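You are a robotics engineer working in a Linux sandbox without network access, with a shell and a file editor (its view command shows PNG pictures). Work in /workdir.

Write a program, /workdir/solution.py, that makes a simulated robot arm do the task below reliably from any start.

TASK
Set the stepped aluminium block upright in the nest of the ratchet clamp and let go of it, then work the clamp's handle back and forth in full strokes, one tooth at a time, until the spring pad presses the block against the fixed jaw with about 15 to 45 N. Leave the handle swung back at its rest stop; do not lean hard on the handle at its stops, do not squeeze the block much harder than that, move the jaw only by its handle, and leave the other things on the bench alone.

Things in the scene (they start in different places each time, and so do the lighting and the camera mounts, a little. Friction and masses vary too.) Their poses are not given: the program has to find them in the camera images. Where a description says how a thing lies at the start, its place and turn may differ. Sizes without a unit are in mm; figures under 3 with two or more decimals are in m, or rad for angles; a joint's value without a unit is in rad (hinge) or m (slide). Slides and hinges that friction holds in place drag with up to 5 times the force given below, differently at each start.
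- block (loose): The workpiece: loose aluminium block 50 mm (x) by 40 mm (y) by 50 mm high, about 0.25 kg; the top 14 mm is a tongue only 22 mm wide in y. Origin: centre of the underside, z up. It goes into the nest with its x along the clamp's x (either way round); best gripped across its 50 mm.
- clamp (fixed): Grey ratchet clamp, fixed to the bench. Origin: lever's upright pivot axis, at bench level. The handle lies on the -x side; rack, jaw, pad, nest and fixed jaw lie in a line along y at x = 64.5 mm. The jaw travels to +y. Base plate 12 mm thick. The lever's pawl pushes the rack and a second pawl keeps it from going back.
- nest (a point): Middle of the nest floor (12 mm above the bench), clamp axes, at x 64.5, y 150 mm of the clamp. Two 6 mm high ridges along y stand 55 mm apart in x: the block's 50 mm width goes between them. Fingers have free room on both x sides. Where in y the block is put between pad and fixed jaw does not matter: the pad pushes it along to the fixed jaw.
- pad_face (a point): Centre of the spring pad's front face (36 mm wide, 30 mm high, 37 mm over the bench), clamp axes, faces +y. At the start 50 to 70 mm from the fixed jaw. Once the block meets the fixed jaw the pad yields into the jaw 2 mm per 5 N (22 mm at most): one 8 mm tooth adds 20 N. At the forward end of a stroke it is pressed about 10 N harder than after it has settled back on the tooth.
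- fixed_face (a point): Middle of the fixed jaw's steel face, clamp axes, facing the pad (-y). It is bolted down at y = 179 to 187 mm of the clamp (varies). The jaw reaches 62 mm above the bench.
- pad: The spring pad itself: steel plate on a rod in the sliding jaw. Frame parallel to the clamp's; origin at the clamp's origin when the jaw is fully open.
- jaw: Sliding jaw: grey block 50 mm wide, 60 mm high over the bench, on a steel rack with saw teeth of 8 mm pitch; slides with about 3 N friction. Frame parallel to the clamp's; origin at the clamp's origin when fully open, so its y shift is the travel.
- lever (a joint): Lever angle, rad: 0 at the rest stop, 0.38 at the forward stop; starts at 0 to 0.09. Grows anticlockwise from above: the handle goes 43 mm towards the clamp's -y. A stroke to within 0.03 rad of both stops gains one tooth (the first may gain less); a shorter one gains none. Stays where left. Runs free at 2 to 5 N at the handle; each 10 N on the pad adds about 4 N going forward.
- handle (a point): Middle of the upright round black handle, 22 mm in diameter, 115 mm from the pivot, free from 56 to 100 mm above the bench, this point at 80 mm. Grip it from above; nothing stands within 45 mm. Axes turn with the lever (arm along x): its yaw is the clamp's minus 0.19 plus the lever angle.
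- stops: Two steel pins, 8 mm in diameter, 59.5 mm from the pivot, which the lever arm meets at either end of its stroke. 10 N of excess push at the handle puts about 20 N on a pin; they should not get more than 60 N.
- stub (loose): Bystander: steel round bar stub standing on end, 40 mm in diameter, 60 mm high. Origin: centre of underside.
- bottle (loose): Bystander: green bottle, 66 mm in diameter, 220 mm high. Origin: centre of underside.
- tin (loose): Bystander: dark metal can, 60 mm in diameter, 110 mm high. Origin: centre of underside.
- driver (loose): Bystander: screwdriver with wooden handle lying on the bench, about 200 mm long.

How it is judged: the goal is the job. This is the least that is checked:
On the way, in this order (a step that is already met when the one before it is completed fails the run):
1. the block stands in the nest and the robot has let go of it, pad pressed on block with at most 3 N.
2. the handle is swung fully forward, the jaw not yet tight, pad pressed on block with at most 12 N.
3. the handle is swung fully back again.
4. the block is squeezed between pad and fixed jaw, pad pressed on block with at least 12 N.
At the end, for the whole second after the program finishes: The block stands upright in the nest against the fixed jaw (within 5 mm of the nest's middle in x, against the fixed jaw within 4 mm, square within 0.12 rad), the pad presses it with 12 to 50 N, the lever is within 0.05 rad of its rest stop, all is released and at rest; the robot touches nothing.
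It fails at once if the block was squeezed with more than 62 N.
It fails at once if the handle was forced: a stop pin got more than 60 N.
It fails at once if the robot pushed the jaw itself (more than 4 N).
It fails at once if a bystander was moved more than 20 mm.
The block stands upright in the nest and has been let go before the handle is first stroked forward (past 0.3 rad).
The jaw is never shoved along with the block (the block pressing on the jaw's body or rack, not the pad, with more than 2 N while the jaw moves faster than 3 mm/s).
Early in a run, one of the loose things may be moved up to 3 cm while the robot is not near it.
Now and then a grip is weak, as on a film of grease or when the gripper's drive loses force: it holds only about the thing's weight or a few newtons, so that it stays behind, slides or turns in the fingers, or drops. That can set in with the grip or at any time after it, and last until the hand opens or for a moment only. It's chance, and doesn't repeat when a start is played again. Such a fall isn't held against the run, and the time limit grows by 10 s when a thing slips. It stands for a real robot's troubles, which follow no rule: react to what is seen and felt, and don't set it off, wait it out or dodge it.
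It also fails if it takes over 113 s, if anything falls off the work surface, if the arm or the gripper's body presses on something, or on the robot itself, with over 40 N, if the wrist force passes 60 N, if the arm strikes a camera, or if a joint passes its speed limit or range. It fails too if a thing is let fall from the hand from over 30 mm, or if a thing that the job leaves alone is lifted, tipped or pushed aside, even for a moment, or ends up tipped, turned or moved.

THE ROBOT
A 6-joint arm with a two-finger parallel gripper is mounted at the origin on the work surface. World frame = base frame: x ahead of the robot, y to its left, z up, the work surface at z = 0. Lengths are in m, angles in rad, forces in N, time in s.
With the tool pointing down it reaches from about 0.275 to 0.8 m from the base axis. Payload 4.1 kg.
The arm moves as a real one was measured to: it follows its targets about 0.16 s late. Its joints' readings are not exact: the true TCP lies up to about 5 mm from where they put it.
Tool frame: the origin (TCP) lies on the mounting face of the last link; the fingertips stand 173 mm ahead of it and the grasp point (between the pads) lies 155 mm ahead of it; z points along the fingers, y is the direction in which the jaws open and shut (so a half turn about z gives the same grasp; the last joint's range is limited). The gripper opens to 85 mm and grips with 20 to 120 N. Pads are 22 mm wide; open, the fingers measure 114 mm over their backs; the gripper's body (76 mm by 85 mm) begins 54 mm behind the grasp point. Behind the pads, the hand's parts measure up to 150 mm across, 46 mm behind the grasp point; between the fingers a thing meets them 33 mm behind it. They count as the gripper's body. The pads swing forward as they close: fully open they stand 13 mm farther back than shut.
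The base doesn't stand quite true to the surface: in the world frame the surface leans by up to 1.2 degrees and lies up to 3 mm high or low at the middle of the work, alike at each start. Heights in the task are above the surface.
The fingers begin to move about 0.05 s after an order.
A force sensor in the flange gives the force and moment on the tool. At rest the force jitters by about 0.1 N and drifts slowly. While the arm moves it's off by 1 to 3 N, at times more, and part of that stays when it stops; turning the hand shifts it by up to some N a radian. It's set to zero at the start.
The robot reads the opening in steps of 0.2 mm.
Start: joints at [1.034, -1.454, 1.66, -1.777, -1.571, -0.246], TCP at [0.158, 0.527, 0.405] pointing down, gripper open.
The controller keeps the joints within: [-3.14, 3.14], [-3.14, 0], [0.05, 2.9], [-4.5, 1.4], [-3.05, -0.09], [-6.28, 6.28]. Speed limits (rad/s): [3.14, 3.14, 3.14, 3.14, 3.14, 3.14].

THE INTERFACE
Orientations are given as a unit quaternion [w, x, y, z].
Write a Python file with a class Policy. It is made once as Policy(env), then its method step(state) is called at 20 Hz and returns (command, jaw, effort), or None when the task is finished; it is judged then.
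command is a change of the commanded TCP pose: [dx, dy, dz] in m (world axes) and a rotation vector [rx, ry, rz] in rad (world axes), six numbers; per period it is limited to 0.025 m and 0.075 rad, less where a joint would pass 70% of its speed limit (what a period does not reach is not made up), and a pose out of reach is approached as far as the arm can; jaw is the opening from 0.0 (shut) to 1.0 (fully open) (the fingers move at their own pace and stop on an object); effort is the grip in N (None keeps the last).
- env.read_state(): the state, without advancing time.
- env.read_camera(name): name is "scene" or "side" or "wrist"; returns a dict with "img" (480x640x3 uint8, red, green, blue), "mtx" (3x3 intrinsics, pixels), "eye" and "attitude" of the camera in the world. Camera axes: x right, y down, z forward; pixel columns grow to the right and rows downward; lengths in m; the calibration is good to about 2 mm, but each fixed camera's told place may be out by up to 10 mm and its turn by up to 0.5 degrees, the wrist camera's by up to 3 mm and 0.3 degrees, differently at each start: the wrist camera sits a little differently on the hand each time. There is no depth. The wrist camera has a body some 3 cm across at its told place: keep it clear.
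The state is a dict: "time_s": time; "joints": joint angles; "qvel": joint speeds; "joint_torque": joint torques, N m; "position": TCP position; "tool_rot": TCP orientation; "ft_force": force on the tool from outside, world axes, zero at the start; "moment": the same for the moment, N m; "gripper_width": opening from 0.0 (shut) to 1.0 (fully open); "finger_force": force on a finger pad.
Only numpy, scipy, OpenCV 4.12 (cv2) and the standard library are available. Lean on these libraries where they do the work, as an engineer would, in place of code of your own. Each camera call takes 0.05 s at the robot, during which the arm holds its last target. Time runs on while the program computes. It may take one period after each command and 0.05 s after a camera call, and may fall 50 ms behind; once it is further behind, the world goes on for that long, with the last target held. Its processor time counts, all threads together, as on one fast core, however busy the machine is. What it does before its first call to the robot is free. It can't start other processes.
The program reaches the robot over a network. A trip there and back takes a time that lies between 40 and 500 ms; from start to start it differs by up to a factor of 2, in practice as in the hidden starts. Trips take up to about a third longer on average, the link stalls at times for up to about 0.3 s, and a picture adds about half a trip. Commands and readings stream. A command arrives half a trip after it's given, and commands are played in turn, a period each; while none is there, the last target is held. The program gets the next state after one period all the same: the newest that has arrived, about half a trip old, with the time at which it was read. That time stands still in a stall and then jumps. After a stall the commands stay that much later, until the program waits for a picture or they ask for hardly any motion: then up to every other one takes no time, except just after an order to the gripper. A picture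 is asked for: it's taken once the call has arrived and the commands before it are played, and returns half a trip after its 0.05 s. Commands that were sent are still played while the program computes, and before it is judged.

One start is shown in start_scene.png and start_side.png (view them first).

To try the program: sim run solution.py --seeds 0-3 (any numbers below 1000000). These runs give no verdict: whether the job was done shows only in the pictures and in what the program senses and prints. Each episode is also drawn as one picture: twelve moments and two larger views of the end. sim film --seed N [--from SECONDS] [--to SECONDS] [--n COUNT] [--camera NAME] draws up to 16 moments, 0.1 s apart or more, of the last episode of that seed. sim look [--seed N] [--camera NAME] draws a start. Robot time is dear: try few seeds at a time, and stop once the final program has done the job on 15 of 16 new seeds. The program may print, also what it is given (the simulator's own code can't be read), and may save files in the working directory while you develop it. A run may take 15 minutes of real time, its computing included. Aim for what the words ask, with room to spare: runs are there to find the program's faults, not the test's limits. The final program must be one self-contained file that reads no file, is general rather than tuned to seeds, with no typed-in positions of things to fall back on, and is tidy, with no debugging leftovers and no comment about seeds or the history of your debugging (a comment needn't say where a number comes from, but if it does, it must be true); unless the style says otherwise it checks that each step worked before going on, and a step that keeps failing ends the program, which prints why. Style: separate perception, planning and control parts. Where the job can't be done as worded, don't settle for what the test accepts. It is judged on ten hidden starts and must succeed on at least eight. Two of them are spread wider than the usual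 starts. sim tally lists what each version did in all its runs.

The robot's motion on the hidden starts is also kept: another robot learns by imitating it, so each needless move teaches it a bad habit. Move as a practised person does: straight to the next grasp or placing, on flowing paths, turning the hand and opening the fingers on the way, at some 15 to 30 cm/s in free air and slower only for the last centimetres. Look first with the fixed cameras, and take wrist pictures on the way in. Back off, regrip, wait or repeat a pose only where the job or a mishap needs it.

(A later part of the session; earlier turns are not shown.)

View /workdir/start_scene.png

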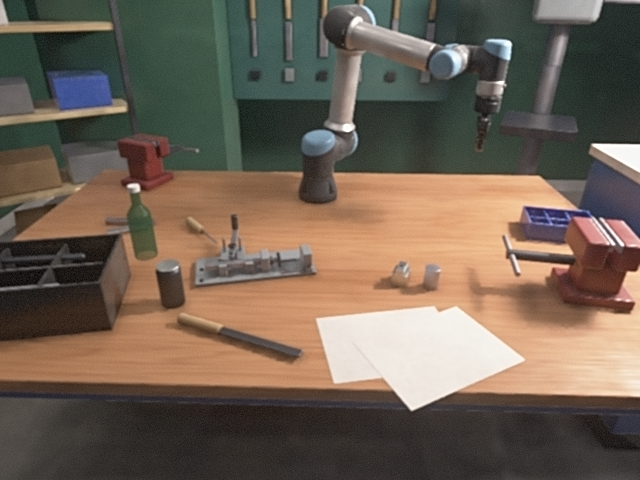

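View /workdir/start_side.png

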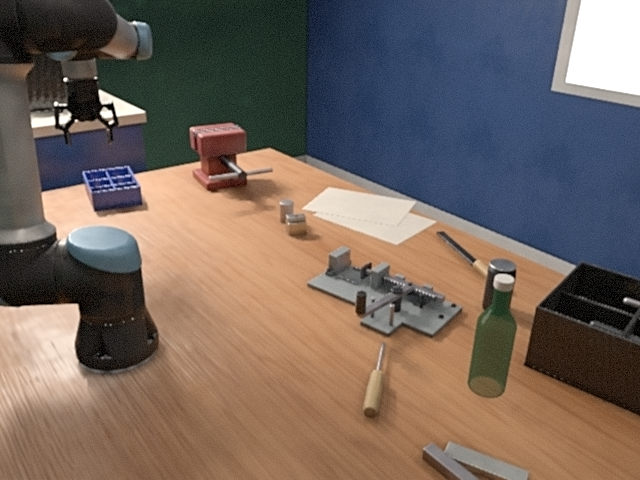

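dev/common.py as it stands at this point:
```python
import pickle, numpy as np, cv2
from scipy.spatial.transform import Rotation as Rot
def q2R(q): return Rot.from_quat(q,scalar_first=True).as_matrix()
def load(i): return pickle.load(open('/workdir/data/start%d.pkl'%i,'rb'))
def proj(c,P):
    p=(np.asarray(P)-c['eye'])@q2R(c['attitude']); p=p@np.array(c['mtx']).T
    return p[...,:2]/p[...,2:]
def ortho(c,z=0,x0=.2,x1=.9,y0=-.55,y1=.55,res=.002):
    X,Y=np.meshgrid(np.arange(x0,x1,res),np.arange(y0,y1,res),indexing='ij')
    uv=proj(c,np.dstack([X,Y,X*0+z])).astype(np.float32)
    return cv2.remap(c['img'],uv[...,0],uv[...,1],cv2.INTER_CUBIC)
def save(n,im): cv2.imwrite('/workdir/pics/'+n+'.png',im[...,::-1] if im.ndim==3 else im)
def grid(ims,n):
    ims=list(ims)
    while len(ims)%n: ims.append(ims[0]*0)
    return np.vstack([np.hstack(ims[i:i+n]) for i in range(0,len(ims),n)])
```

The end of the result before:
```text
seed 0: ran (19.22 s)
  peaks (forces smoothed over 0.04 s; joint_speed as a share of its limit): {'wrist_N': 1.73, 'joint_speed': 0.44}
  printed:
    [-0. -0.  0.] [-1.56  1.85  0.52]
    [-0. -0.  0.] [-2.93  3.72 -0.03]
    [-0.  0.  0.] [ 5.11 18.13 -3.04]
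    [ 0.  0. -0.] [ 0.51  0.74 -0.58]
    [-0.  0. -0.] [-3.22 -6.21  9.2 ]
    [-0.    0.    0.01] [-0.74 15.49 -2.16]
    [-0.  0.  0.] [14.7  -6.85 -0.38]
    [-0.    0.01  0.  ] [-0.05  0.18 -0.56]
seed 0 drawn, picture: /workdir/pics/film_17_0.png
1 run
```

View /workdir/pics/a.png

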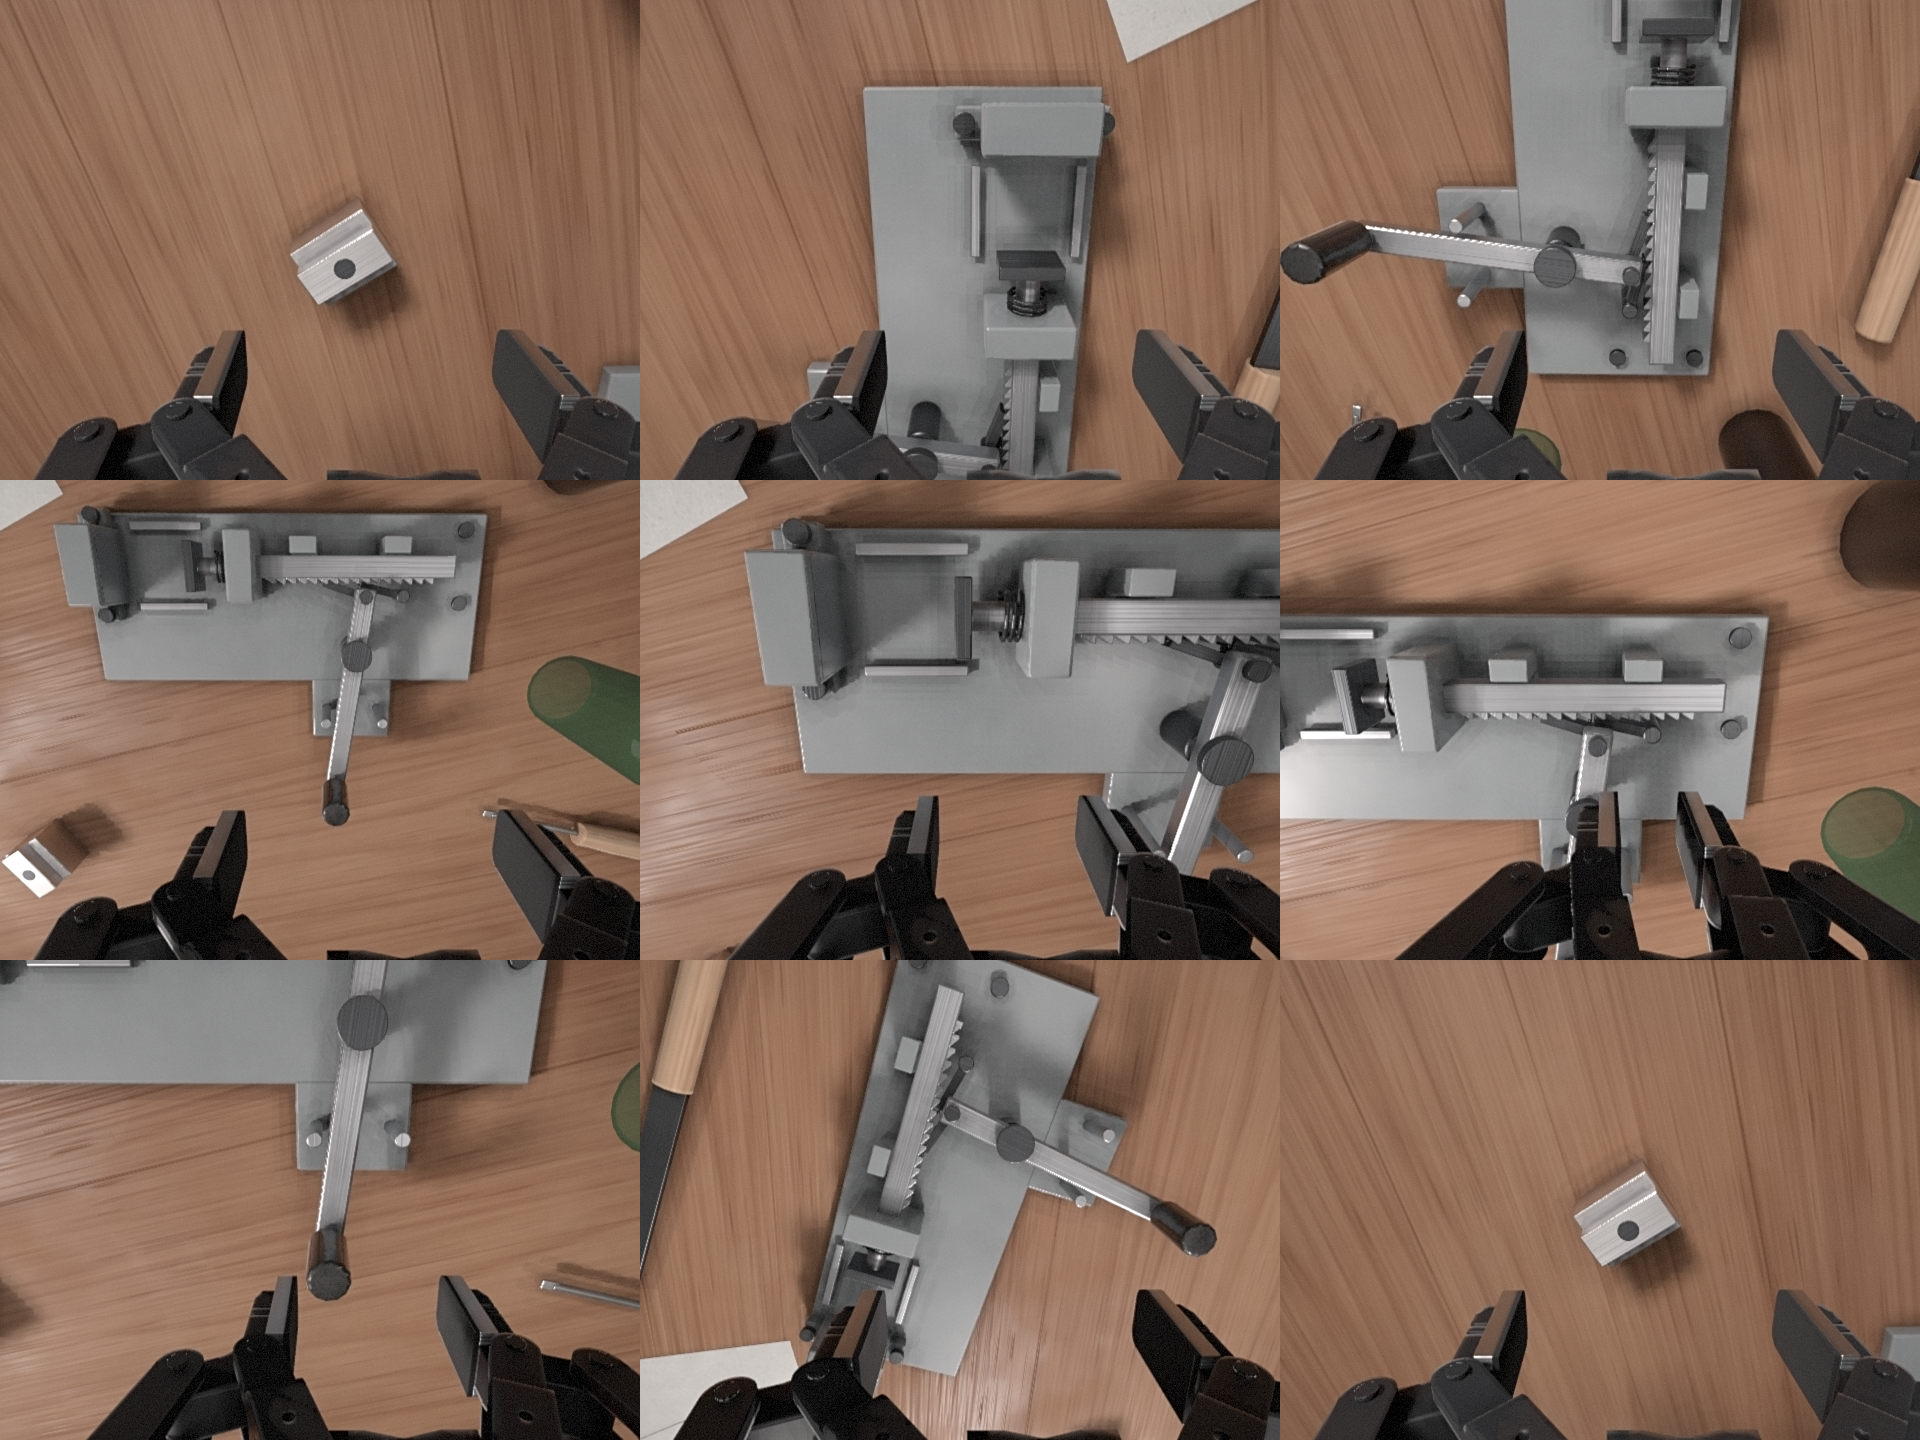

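```bash
cd /workdir/dev; cat > tri.py <<'E'
from common import *
p,l=pickle.load(open('../data/survey.pkl','rb'))
def tri(obs):
    A=np.zeros((3,3));b=np.zeros(3)
    for u,v in obs:
        i=int(u//640+3*(v//480));c=p[i]
        d=q2R(c['attitude'])@np.linalg.solve(c['mtx'],[u%640,v%480,1]);d/=np.linalg.norm(d)
        M=np.eye(3)-np.outer(d,d);A+=M;b+=M@c['eye']
    return np.linalg.solve(A,b)
F=dict(cap=[(1555,267),(357,657),(1226,761),(362,1021),(1016,1143)],
 pXy=[(487,514),(1708,374),(1768,617)],pxy=[(468,680),(1529,373),(1743,818),(1099,998),(527,1082)],pxY=[(864,87),(105,680),(805,772),(954,1375)],
 tab1=[(1438,188),(313,735),(298,1169),(1090,1207)],tab2=[(387,735),(406,1169),(1125,1120)],
 handle=[(1303,264),(336,812),(329,1279),(1199,1240)],
 fj1=[(983,155),(821,686),(99,604)],fj2=[(1101,155),(812,552),(88,524)],fj3=[(1103,104),(747,551),(54,524)],
 jaw1=[(1627,87),(227,601),(1029,677),(1402,751),(985,323)],jaw2=[(1723,126),(249,531),(1078,562),(1426,658),(1074,359)],
 pad=[(1000,266),(1644,18),(956,659),(184,590)],pad2=[(1065,280),(971,577),(189,541),(1713,33)],
 r1=[(972,166),(866,675),(141,609)],r2=[(1079,256),(968,544),(200,522),(1373,630)],
 g1=[(1707,173),(290,537),(1126,569),(1490,660)],g1b=[(1687,208),(316,553),(1174,596),(1528,681)],g2=[(385,537),(1624,660),(1699,289)],g2b=[(411,553),(1661,681),(1681,318)],
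 rack=[(455,556),(1725,684),(1673,363),(941,985)],rack2=[(454,577),(1723,712),(1650,363),(963,993)],
 b1=[(1695,358),(466,530),(1741,637)],b2=[(1618,358),(459,603),(1731,729),(1000,987)],
 pin1=[(1456,227),(325,723),(314,1140),(1081,1202)],pin2=[(1463,301),(383,723),(402,1140),(1109,1136)],
 fb=[(963,124),(107,615)],fb2=[(795,531),(90,513)],pawl=[(1631,276),(366,597),(1257,670),(1597,745),(952,1113)])
P={k:tri(v) for k,v in F.items()}
y=P['pxY']-P['pxy'];y/=np.linalg.norm(y);x=P['pXy']-P['pxy'];z=np.cross(x,y);z/=np.linalg.norm(z);x=np.cross(y,z);R=np.c_[x,y,z]
o=P['cap']-z*((P['cap']-P['pxy'])@z+.012);print(o,R)
for k in P: print(k,np.round((P[k]-o)@R*1e3,1))
save('a',grid([cv2.resize(p[i]['img'],None,fx=1.5,fy=1.5,interpolation=cv2.INTER_CUBIC) for i in (1,2,4,7)],2))
E
python3 tri.py
```

View /workdir/pics/a.png

```text
[ 0.58696885 -0.18669846  0.00447413] [[ 0.97114407  0.23799471 -0.01541796]
 [-0.23784593  0.97124194  0.01088165]
 [ 0.01756434 -0.00690055  0.99982192]]
cap [ 0.   0.  60.6]
pXy [ 104.  -103.1   12. ]
pxy [ -29.2 -102.7   12. ]
pxY [-29.2 220.6  12. ]
tab1 [-82.3  35.7  11.3]
tab2 [-81.9 -33.6  11.7]
handle [-113.1   15.4   99.3]
fj1 [ 37.7 187.9  62.9]
fj2 [ 92.4 187.3  60.1]
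fj3 [ 92.  211.2  61.3]
jaw1 [39.9 96.  57.2]
jaw2 [88.6 76.8 59.1]
pad [ 47.8 128.3  52.6]
pad2 [ 82.2 121.2  53.4]
r1 [ 32.1 177.4  18.3]
r2 [ 97.6 122.2  17.4]
g1 [85.2 50.4 41.7]
g1b [74.3 30.5 46.7]
g2 [ 85.2 -19.7  45.5]
g2b [ 74.6 -38.9  47. ]
rack [ 71.8 -72.7  43.7]
rack2 [ 57.1 -72.7  44.8]
b1 [ 92.7 -87.6  14.7]
b2 [ 36.7 -87.   16.1]
pin1 [-54.3  23.4  60.3]
pin2 [-54.7 -22.1  59.4]
fb [ 27.8 201.5  28.7]
fb2 [102.7 203.7  25. ]
pawl [43.2 -5.7 58.9]
```

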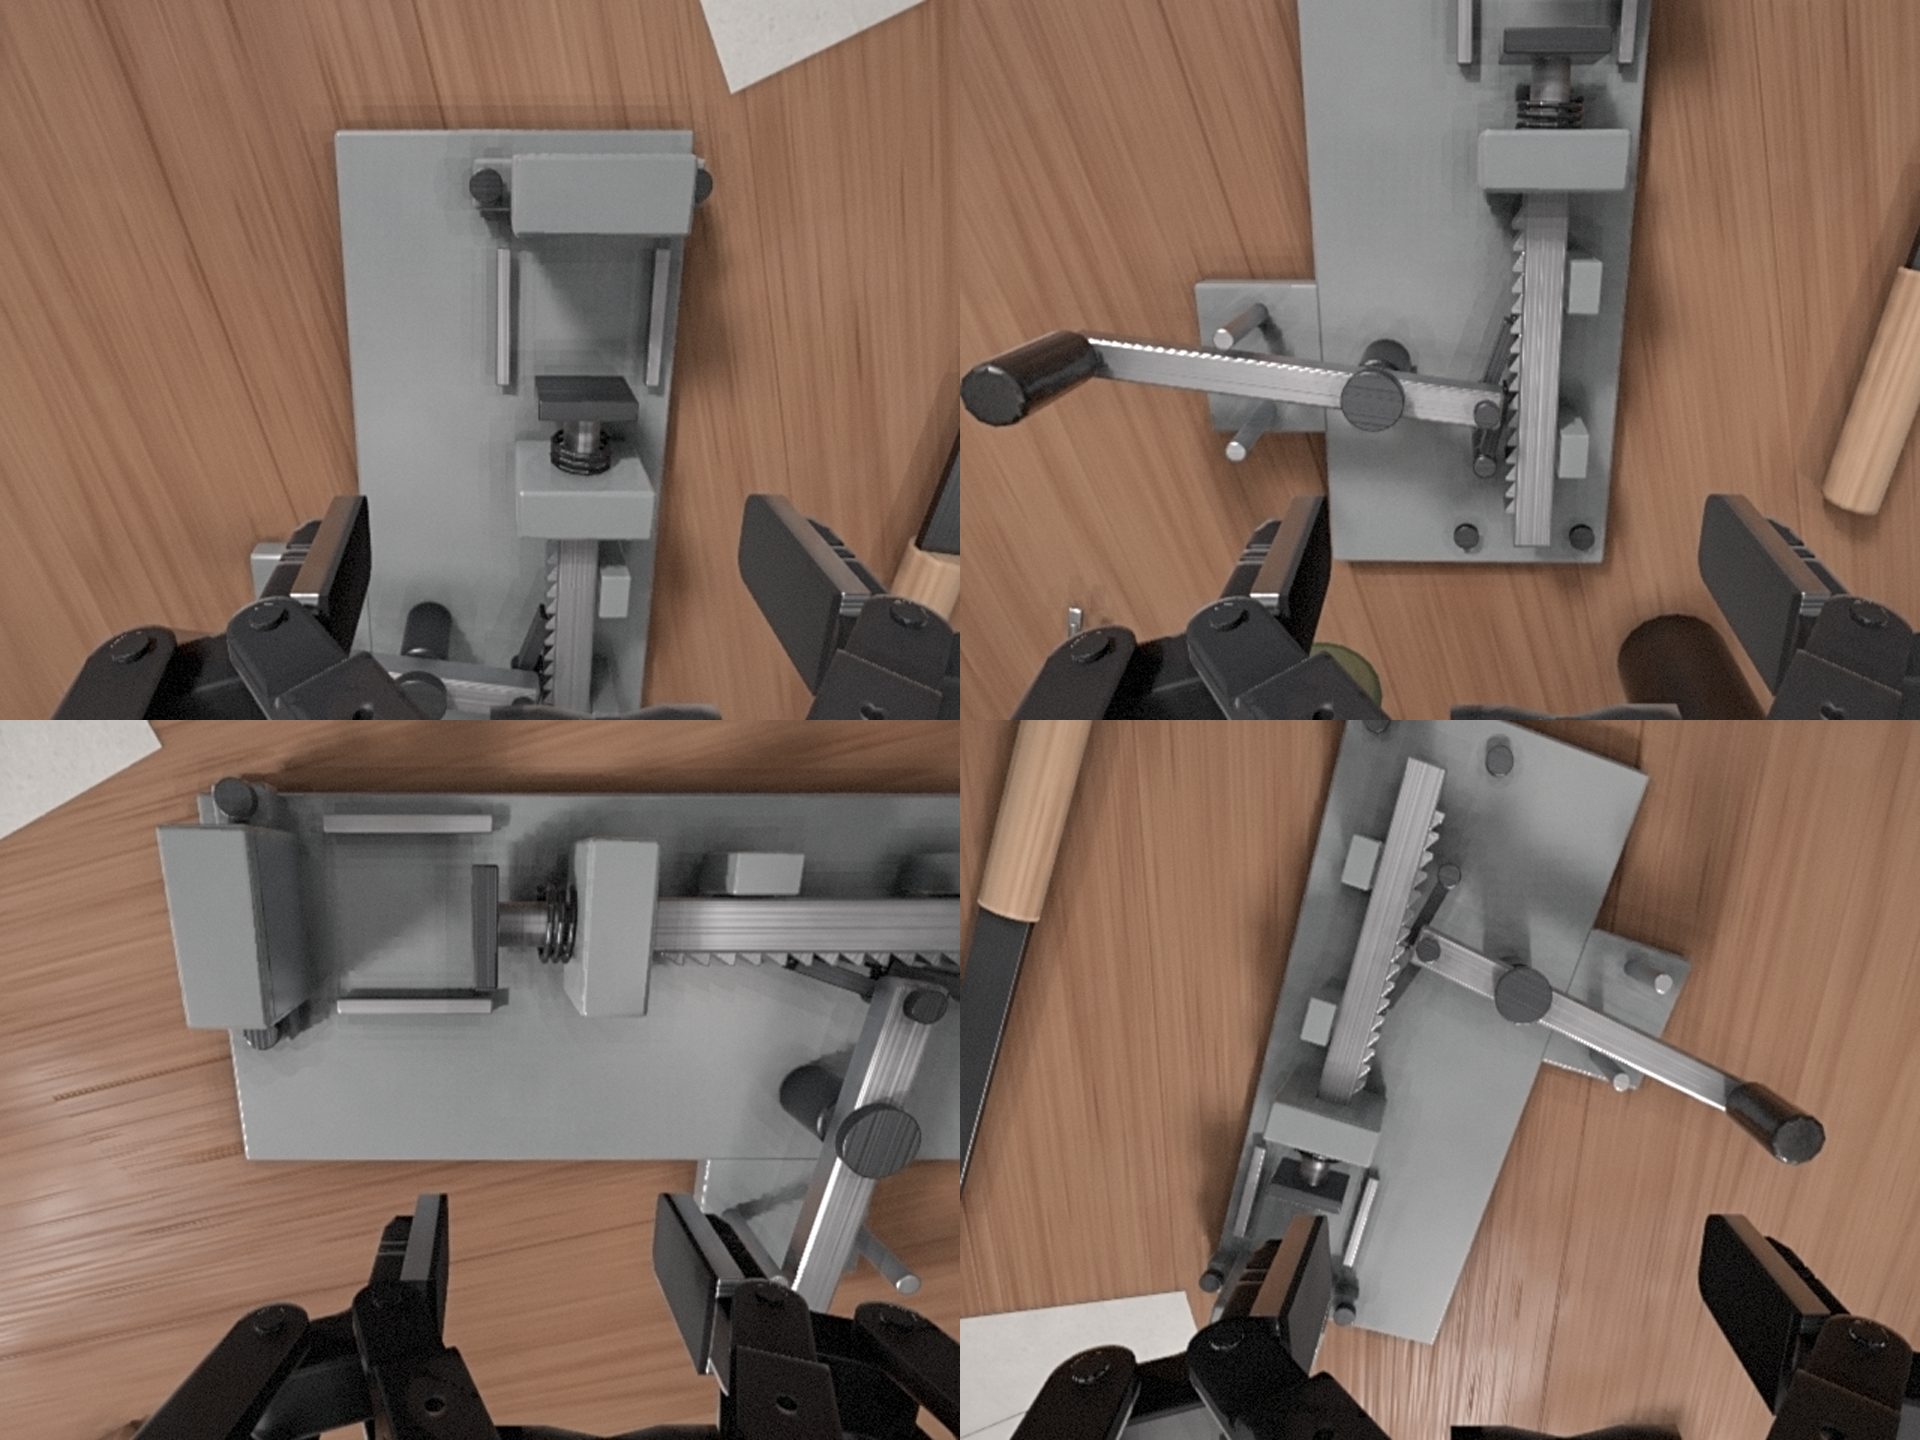

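```bash
cd /workdir/dev; cat > core.py <<'E'
import cv2, numpy as np
from scipy.optimize import least_squares
from scipy.spatial.transform import Rotation
MM=1e-3
def pose(position=(0,0,0), rotvec=(0,0,0)):
    T=np.eye(4); T[:3,:3]=cv2.Rodrigues(np.array(rotvec,float))[0]; T[:3,3]=position; return T
def apply(T,p): return np.asarray(p)@T[:3,:3].T+T[:3,3]
class Prism:
    def __init__(s, outline, z0, z1, smooth=False):
        s.outline=np.array(outline,float)*MM; s.z0,s.z1,s.smooth=z0*MM,z1*MM,smooth
        side=np.roll(s.outline,-1,0)-s.outline
        n=np.c_[side[:,1],-side[:,0],np.zeros(len(side))]; n/=np.linalg.norm(n,axis=1)[:,None]
        s.normals=np.r_[n,[[0,0,1],[0,0,-1]]]; s.offsets=np.r_[(n[:,:2]*s.outline).sum(1),s.z1,-s.z0]
    def segs(s):
        t=np.c_[s.outline,np.full(len(s.outline),s.z1)]
        return t,np.roll(t,-1,0)
    def hides(s,eye,pts):
        a=s.offsets-.3*MM-s.normals@eye; b=(pts-eye)@s.normals.T
        t=a/np.where(abs(b)<1e-9,1e-9,b)
        return np.where(b<0,t,0).max(1)<np.where(b>=0,t,1).min(1).clip(max=1)
def box(x0,x1,y0,y1,z0,z1): return Prism([(x0,y0),(x1,y0),(x1,y1),(x0,y1)],z0,z1)
def rod(x,y,d,z0,z1):
    a=np.arange(16)*np.pi/8; return Prism(np.c_[x+d/2*np.cos(a)/.981,y+d/2*np.sin(a)/.981],z0,z1,True)
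E
cat > ba.py <<'E'
from common import *
from core import *
p,l=pickle.load(open('../data/survey.pkl','rb')); p=p[1:]
D=dict(px0=-29.5,px1=104,py0=-103,py1=221,tx=-82,ty0=-34.5,ty1=34.5,fy=187,fy1=211,fw=27.5,fz=62,j0=76.5,j1=96,jw=25,jz=60,p0=121.5,p1=128,r0=122,r1=178,rw=32.5,
 gx0=74,gx1=85,ga0=30.5,ga1=50.5,gb0=-39,gb1=-19,gz=46,ry=-73,rx0=57,rx1=72,rz=44,bx0=36.5,bx1=92.5,by=-87.5,bd=13,bz=16,cd=26,cz=61,ang=-.135,aw=8,az=56,ax=50,pinx=-54.7,piny=23,pinz=60,hz=100,hr=115,hd=22,k1=0,f=0)
keys=list(D);d0=np.array([D[k] for k in keys],float)
def model(v):
    d=type('o',(),dict(zip(keys,v)))
    I=np.eye(4);L=pose(rotvec=(0,0,d.ang))
    m=[box(d.px0,d.px1,d.py0,d.py1,0,12),box(d.tx,d.px0,d.ty0,d.ty1,0,12),box(64.5-d.fw,64.5+d.fw,d.fy,d.fy1,12,d.fz),box(64.5-d.jw,64.5+d.jw,d.j0,d.j1,12,d.jz),box(46.5,82.5,d.p0,d.p1,22,52),
    box(64.5-d.rw,37,d.r0,d.r1,12,18),box(92,64.5+d.rw,d.r0,d.r1,12,18),box(d.gx0,d.gx1,d.ga0,d.ga1,12,d.gz),box(d.gx0,d.gx1,d.gb0,d.gb1,12,d.gz),box(d.rx0,d.rx1,d.ry,d.j0+2,28,d.rz),
    rod(d.bx0,d.by,d.bd,12,d.bz),rod(d.bx1,d.by,d.bd,12,d.bz),rod(0,0,d.cd,56,d.cz),rod(d.pinx,d.piny,8,12,d.pinz),rod(d.pinx,-d.piny,8,12,d.pinz)]
    return [(s,I) for s in m]+[(box(-115,d.ax,-d.aw,d.aw,46,d.az),L),(rod(-d.hr,0,d.hd,56,d.hz),L)]
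def segs(v):
    m=model(v); return np.vstack([apply(T,s.segs()[0]) for s,T in m]),np.vstack([apply(T,s.segs()[1]) for s,T in m])
A,B=segs(d0);idx=[];fr=[]
for i,L in enumerate(np.linalg.norm(B-A,axis=1)):
    n=max(1,int(L/.003));idx+=[i]*n;fr+=list((np.arange(n)+.5)/n)
idx=np.array(idx);fr=np.array(fr)[:,None]
def pts(v):
    A,B=segs(v);t=(B-A)[idx];return A[idx]+fr*t,t/np.linalg.norm(t,axis=1)[:,None]
T0=np.eye(4);T0[:3,3]=[0.58696885,-0.18669846,0.00447413];T0[:3,:3]=[[0.97114407,0.23799471,-0.01541796],[-0.23784593,0.97124194,0.01088165],[0.01756434,-0.00690055,0.99982192]]
nd=len(d0)
def Tof(x,i): e=x[nd+6*i:nd+6*i+6]*1e-3; return T0@pose(e[:3],e[3:])
def pr(x,i,P):
    c=p[i];q=(apply(Tof(x,i),P)-c['eye'])@q2R(c['attitude']);q=q[:,:2]/q[:,2:];q=q*(1+x[nd-2]*.01*(q**2).sum(1)[:,None])*(1+x[nd-1]*.01);K=np.array(c['mtx']);return q*K[0,0]+K[:2,2]
x=np.r_[d0,np.zeros(6*len(p))]
for r in (6,4,3,2,2):
    P,t=pts(x[:nd]);obs=[]
    for i,c in enumerate(p):
        eye=apply(np.linalg.inv(Tof(x,i)),c['eye']);ok=np.ones(len(P),bool)
        for s,T in model(x[:nd]): Ti=np.linalg.inv(T);ok&=~s.hides(apply(Ti,eye),apply(Ti,P))
        u=pr(x,i,P);n=pr(x,i,P+t*1e-3)-u;n=np.c_[-n[:,1],n[:,0]];n/=np.linalg.norm(n,axis=1)[:,None]
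        ok&=(u[:,0]>8)&(u[:,0]<632)&(u[:,1]>8)&((u[:,1]<305)|((i in(0,1,2,6))&(u[:,0]>255)&(u[:,0]<485)&(u[:,1]<460)))
        k=np.where(ok)[0];o=np.arange(-r-.5,r+.51,.25)
        S=(u[k,None]+o[None,:,None]*n[k,None]).astype(np.float32)
        v=cv2.remap(cv2.GaussianBlur(c['img'].astype(np.float32),(0,0),.8),S[...,0],S[...,1],cv2.INTER_CUBIC)
        g=np.linalg.norm(v[:,4:]-v[:,:-4],axis=2);j=g.argmax(1);good=(g.max(1)>5)&(j>0)&(j<g.shape[1]-1)
        obs.append((k[good],(u[k]+o[j+2,None]*n[k])[good],n[k][good]))
    def res(x):
        P,_=pts(x[:nd]);return np.concatenate([((pr(x,i,P[k])-m)*n).sum(1) for i,(k,m,n) in enumerate(obs)]+[(x[:nd]-d0)*.1,x[nd:]*.15])
    s=least_squares(res,x,loss='soft_l1',f_scale=.4,x_scale='jac',max_nfev=15);x=s.x;print(r,np.median(abs(s.fun)))
print({k:round(float(v),2) for k,v in zip(keys,x)},x[keys.index('ang')]);print(np.round(x[nd:].reshape(-1,6),1))
ims=[]
for i,(k,m,n) in enumerate(obs):
    im=cv2.resize(p[i]['img'],None,fx=1.5,fy=1.5)
    u=pr(x,i,pts(x[:nd])[0][k]);e=((u-m)*n).sum(1)
    for q,ee in zip(u,e): cv2.circle(im,tuple(np.int32(np.round((q+.5)*1.5-.5))),1,(0,255,0) if abs(ee)<.7 else (255,0,0),-1)
    ims.append(im)
save('a',grid([ims[i] for i in (0,1,2,3)],2))
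E
python3 ba.py
```

View /workdir/pics/a.png

```text
6 0.34873545060657674
4 0.29359774818196327
3 0.25951250979435947
2 0.2483992039625254
2 0.24616965080142897
{'px0': -28.98, 'px1': 104.04, 'py0': -103.74, 'py1': 217.63, 'tx': -81.86, 'ty0': -34.64, 'ty1': 34.45, 'fy': 185.8, 'fy1': 208.87, 'fw': 26.78, 'fz': 61.35, 'j0': 76.06, 'j1': 94.73, 'jw': 23.77, 'jz': 59.45, 'p0': 118.99, 'p1': 126.05, 'r0': 120.3, 'r1': 174.93, 'rw': 32.69, 'gx0': 74.15, 'gx1': 85.45, 'ga0': 29.88, 'ga1': 49.43, 'gb0': -39.69, 'gb1': -20.16, 'gz': 45.52, 'ry': -73.4, 'rx0': 57.53, 'rx1': 72.24, 'rz': 42.99, 'bx0': 36.88, 'bx1': 92.56, 'by': -88.4, 'bd': 13.22, 'bz': 13.25, 'cd': 24.91, 'cz': 58.04, 'ang': -0.14, 'aw': 7.17, 'az': 54.35, 'ax': 50.01, 'pinx': -54.2, 'piny': 22.72, 'pinz': 57.83, 'hz': 99.11, 'hr': 113.95, 'hd': 19.78, 'k1': 0.37, 'f': -0.34} -0.13715456870742174
[[  0.6   3.8   2.9   4.6   0.9  -1.6]
 [  0.5   1.9   2.3   4.5  -0.9  -0.1]
 [  0.2   1.3   3.1   9.8  -6.6  -0.7]
 [  0.5   2.1   1.7   8.1  -7.3  -0. ]
 [ -0.3   0.7   2.5   8.    7.3  -2.7]
 [ -0.6   0.7   2.1  10.1   1.1  -1.3]
 [ -0.2   1.5   2.4   8.7 -10.3  -0.9]]
```

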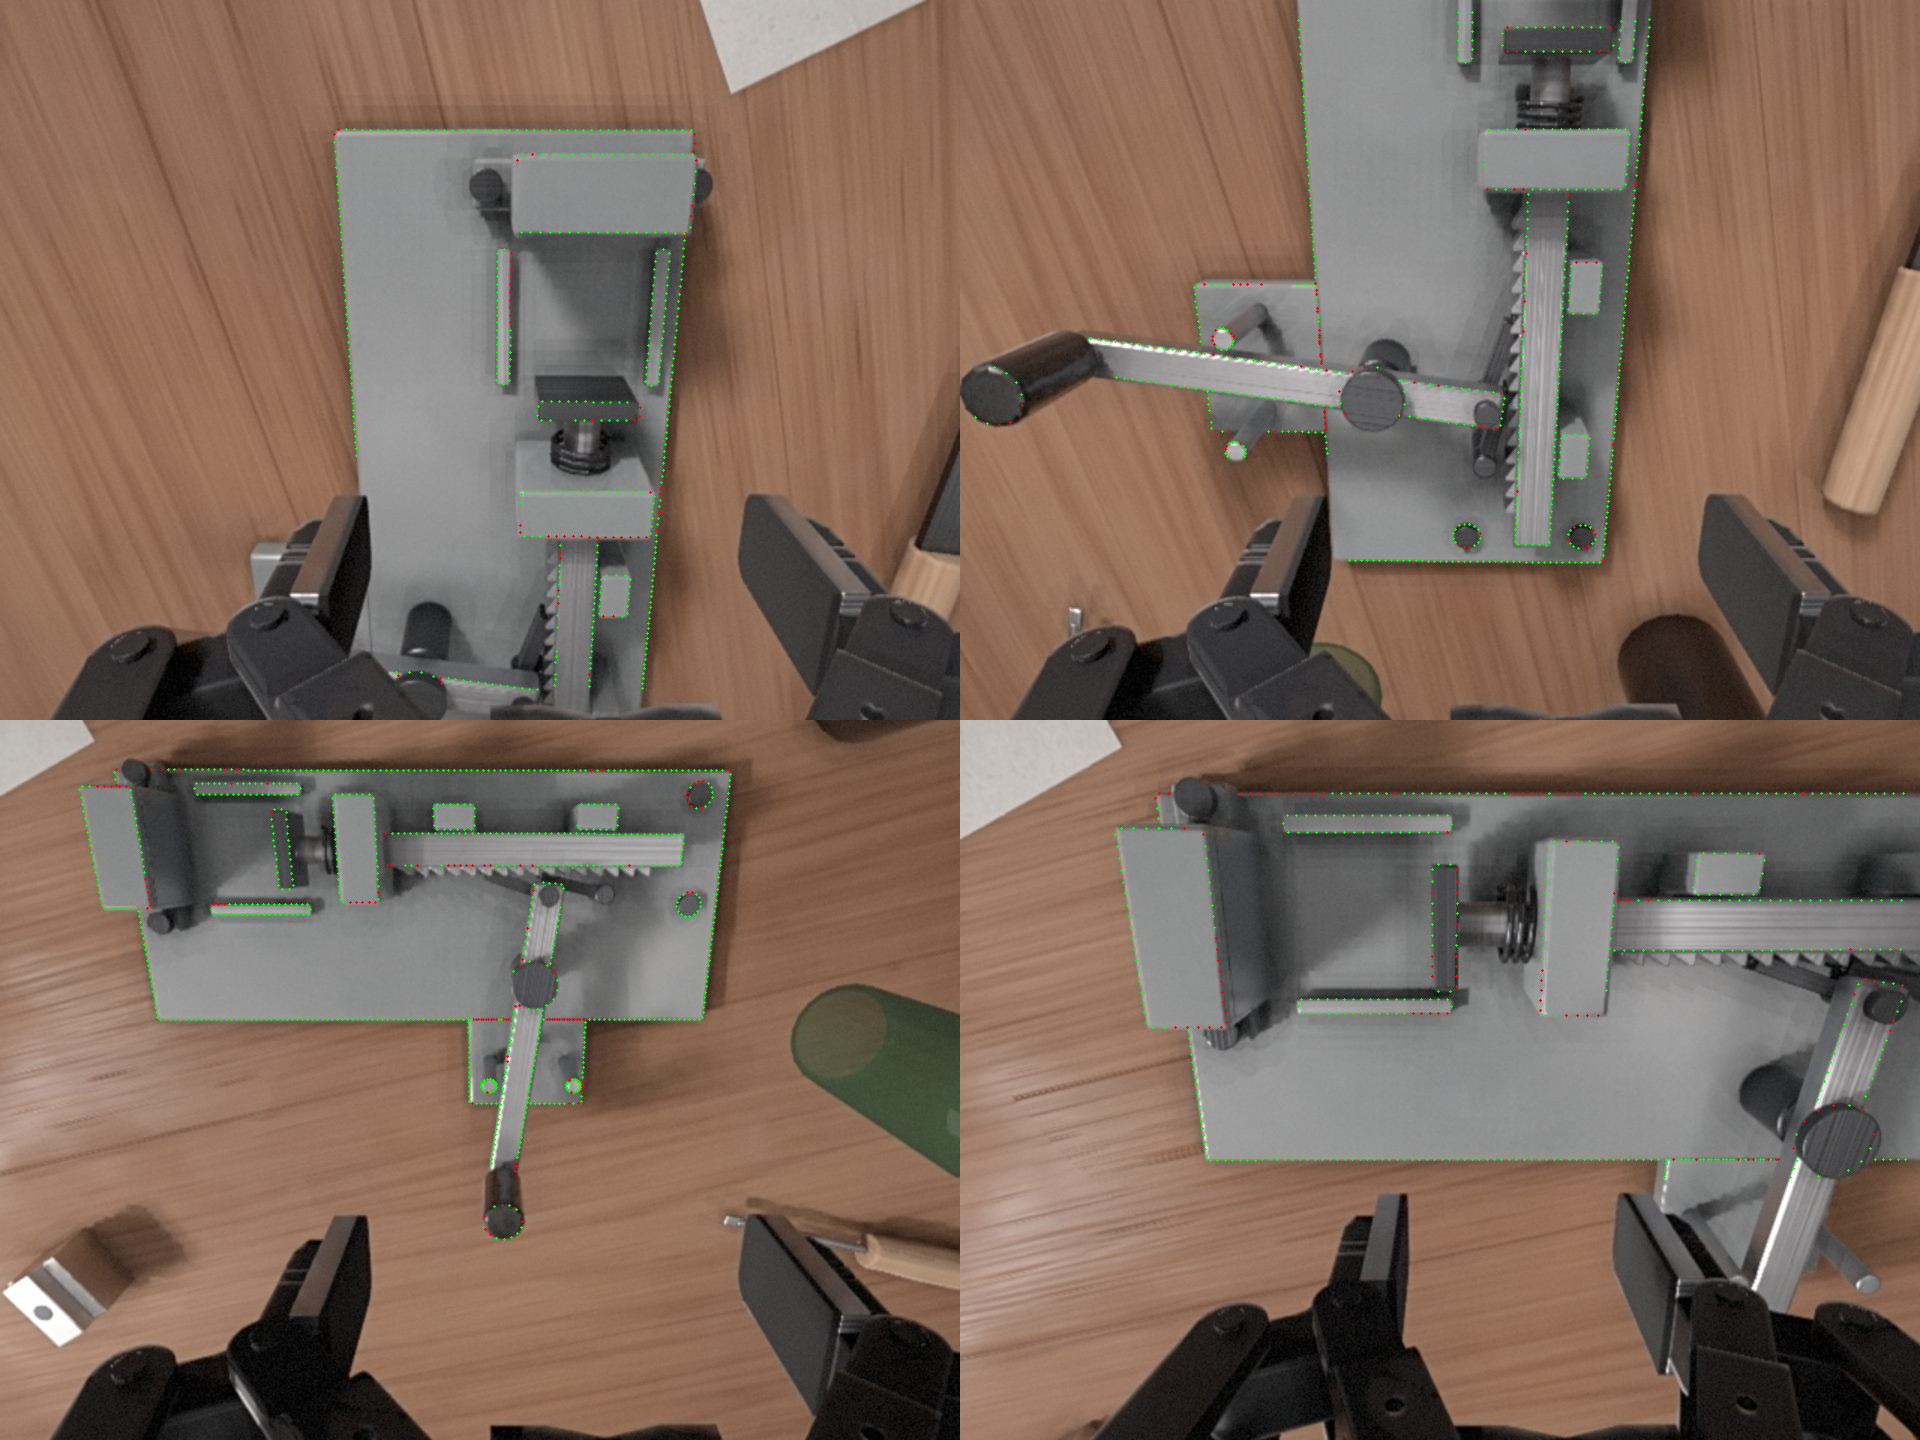

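```bash
cd /workdir/dev; sed -i 's/py0=-103,py1=221/py0=-105,py1=220/; s/(x\[:nd\]-d0)\*.1,/(x[:nd]-d0)*np.array([300 if k in ("py0","py1","hr","hz","k1","f") else .1 for k in keys]),/; s/max_nfev=15/max_nfev=30/' ba.py; python3 ba.py; python3 -c "
from common import *
ims=[]
for i in range(16):
  d=load(i);c=d['wrist'];R=q2R(d['state']['tool_rot'])
  im=cv2.resize(c['img'][300:430,170:580],None,fx=2,fy=2,interpolation=cv2.INTER_CUBIC)
  for y in (-.0425,.0425):
    for x,z in ((.011,.16),(-.011,.16),(.011,.125)):
      u=proj(c,d['state']['position']+R@[x,y,z]);cv2.circle(im,tuple(np.int32((u-[170,300])*2)),2,(0,255,0),-1)
  ims.append(im)
save('a',grid(ims[:12],2))"
```

View /workdir/pics/a.png

```text
6 0.3687448088417
4 0.3134663373858221
3 0.2761151453737128
2 0.25946512385634013
2 0.2524302131828933
{'px0': -29.93, 'px1': 104.4, 'py0': -105.0, 'py1': 220.0, 'tx': -83.42, 'ty0': -35.01, 'ty1': 34.86, 'fy': 187.94, 'fy1': 211.29, 'fw': 27.09, 'fz': 61.6, 'j0': 76.96, 'j1': 95.85, 'jw': 24.05, 'jz': 59.66, 'p0': 120.38, 'p1': 127.51, 'r0': 121.54, 'r1': 176.81, 'rw': 33.0, 'gx0': 74.27, 'gx1': 85.68, 'ga0': 30.3, 'ga1': 50.04, 'gb0': -40.05, 'gb1': -20.36, 'gz': 45.72, 'ry': -74.17, 'rx0': 57.48, 'rx1': 72.33, 'rz': 43.23, 'bx0': 36.61, 'bx1': 92.86, 'by': -89.31, 'bd': 13.33, 'bz': 13.53, 'cd': 24.26, 'cz': 62.53, 'ang': -0.14, 'aw': 7.26, 'az': 54.72, 'ax': 49.79, 'pinx': -55.47, 'piny': 22.96, 'pinz': 58.23, 'hz': 100.0, 'hr': 115.0, 'hd': 20.85, 'k1': 0.0, 'f': -0.0} -0.13674343954045526
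[[  0.9   1.4  -0.5   6.3  -0.1  -1.8]
 [  0.8   0.9  -1.1   7.5  -1.3  -0.1]
 [  0.    1.2  -1.7  11.7  -7.5  -1. ]
 [  0.3   0.7  -1.2   8.1  -9.3   0.1]
 [ -1.1   1.   -0.8  12.    5.3  -3.6]
 [ -0.1   0.5  -1.7  10.8  -0.4  -1.7]
 [ -0.1   2.1  -1.6   8.4 -11.4  -0.8]]
```

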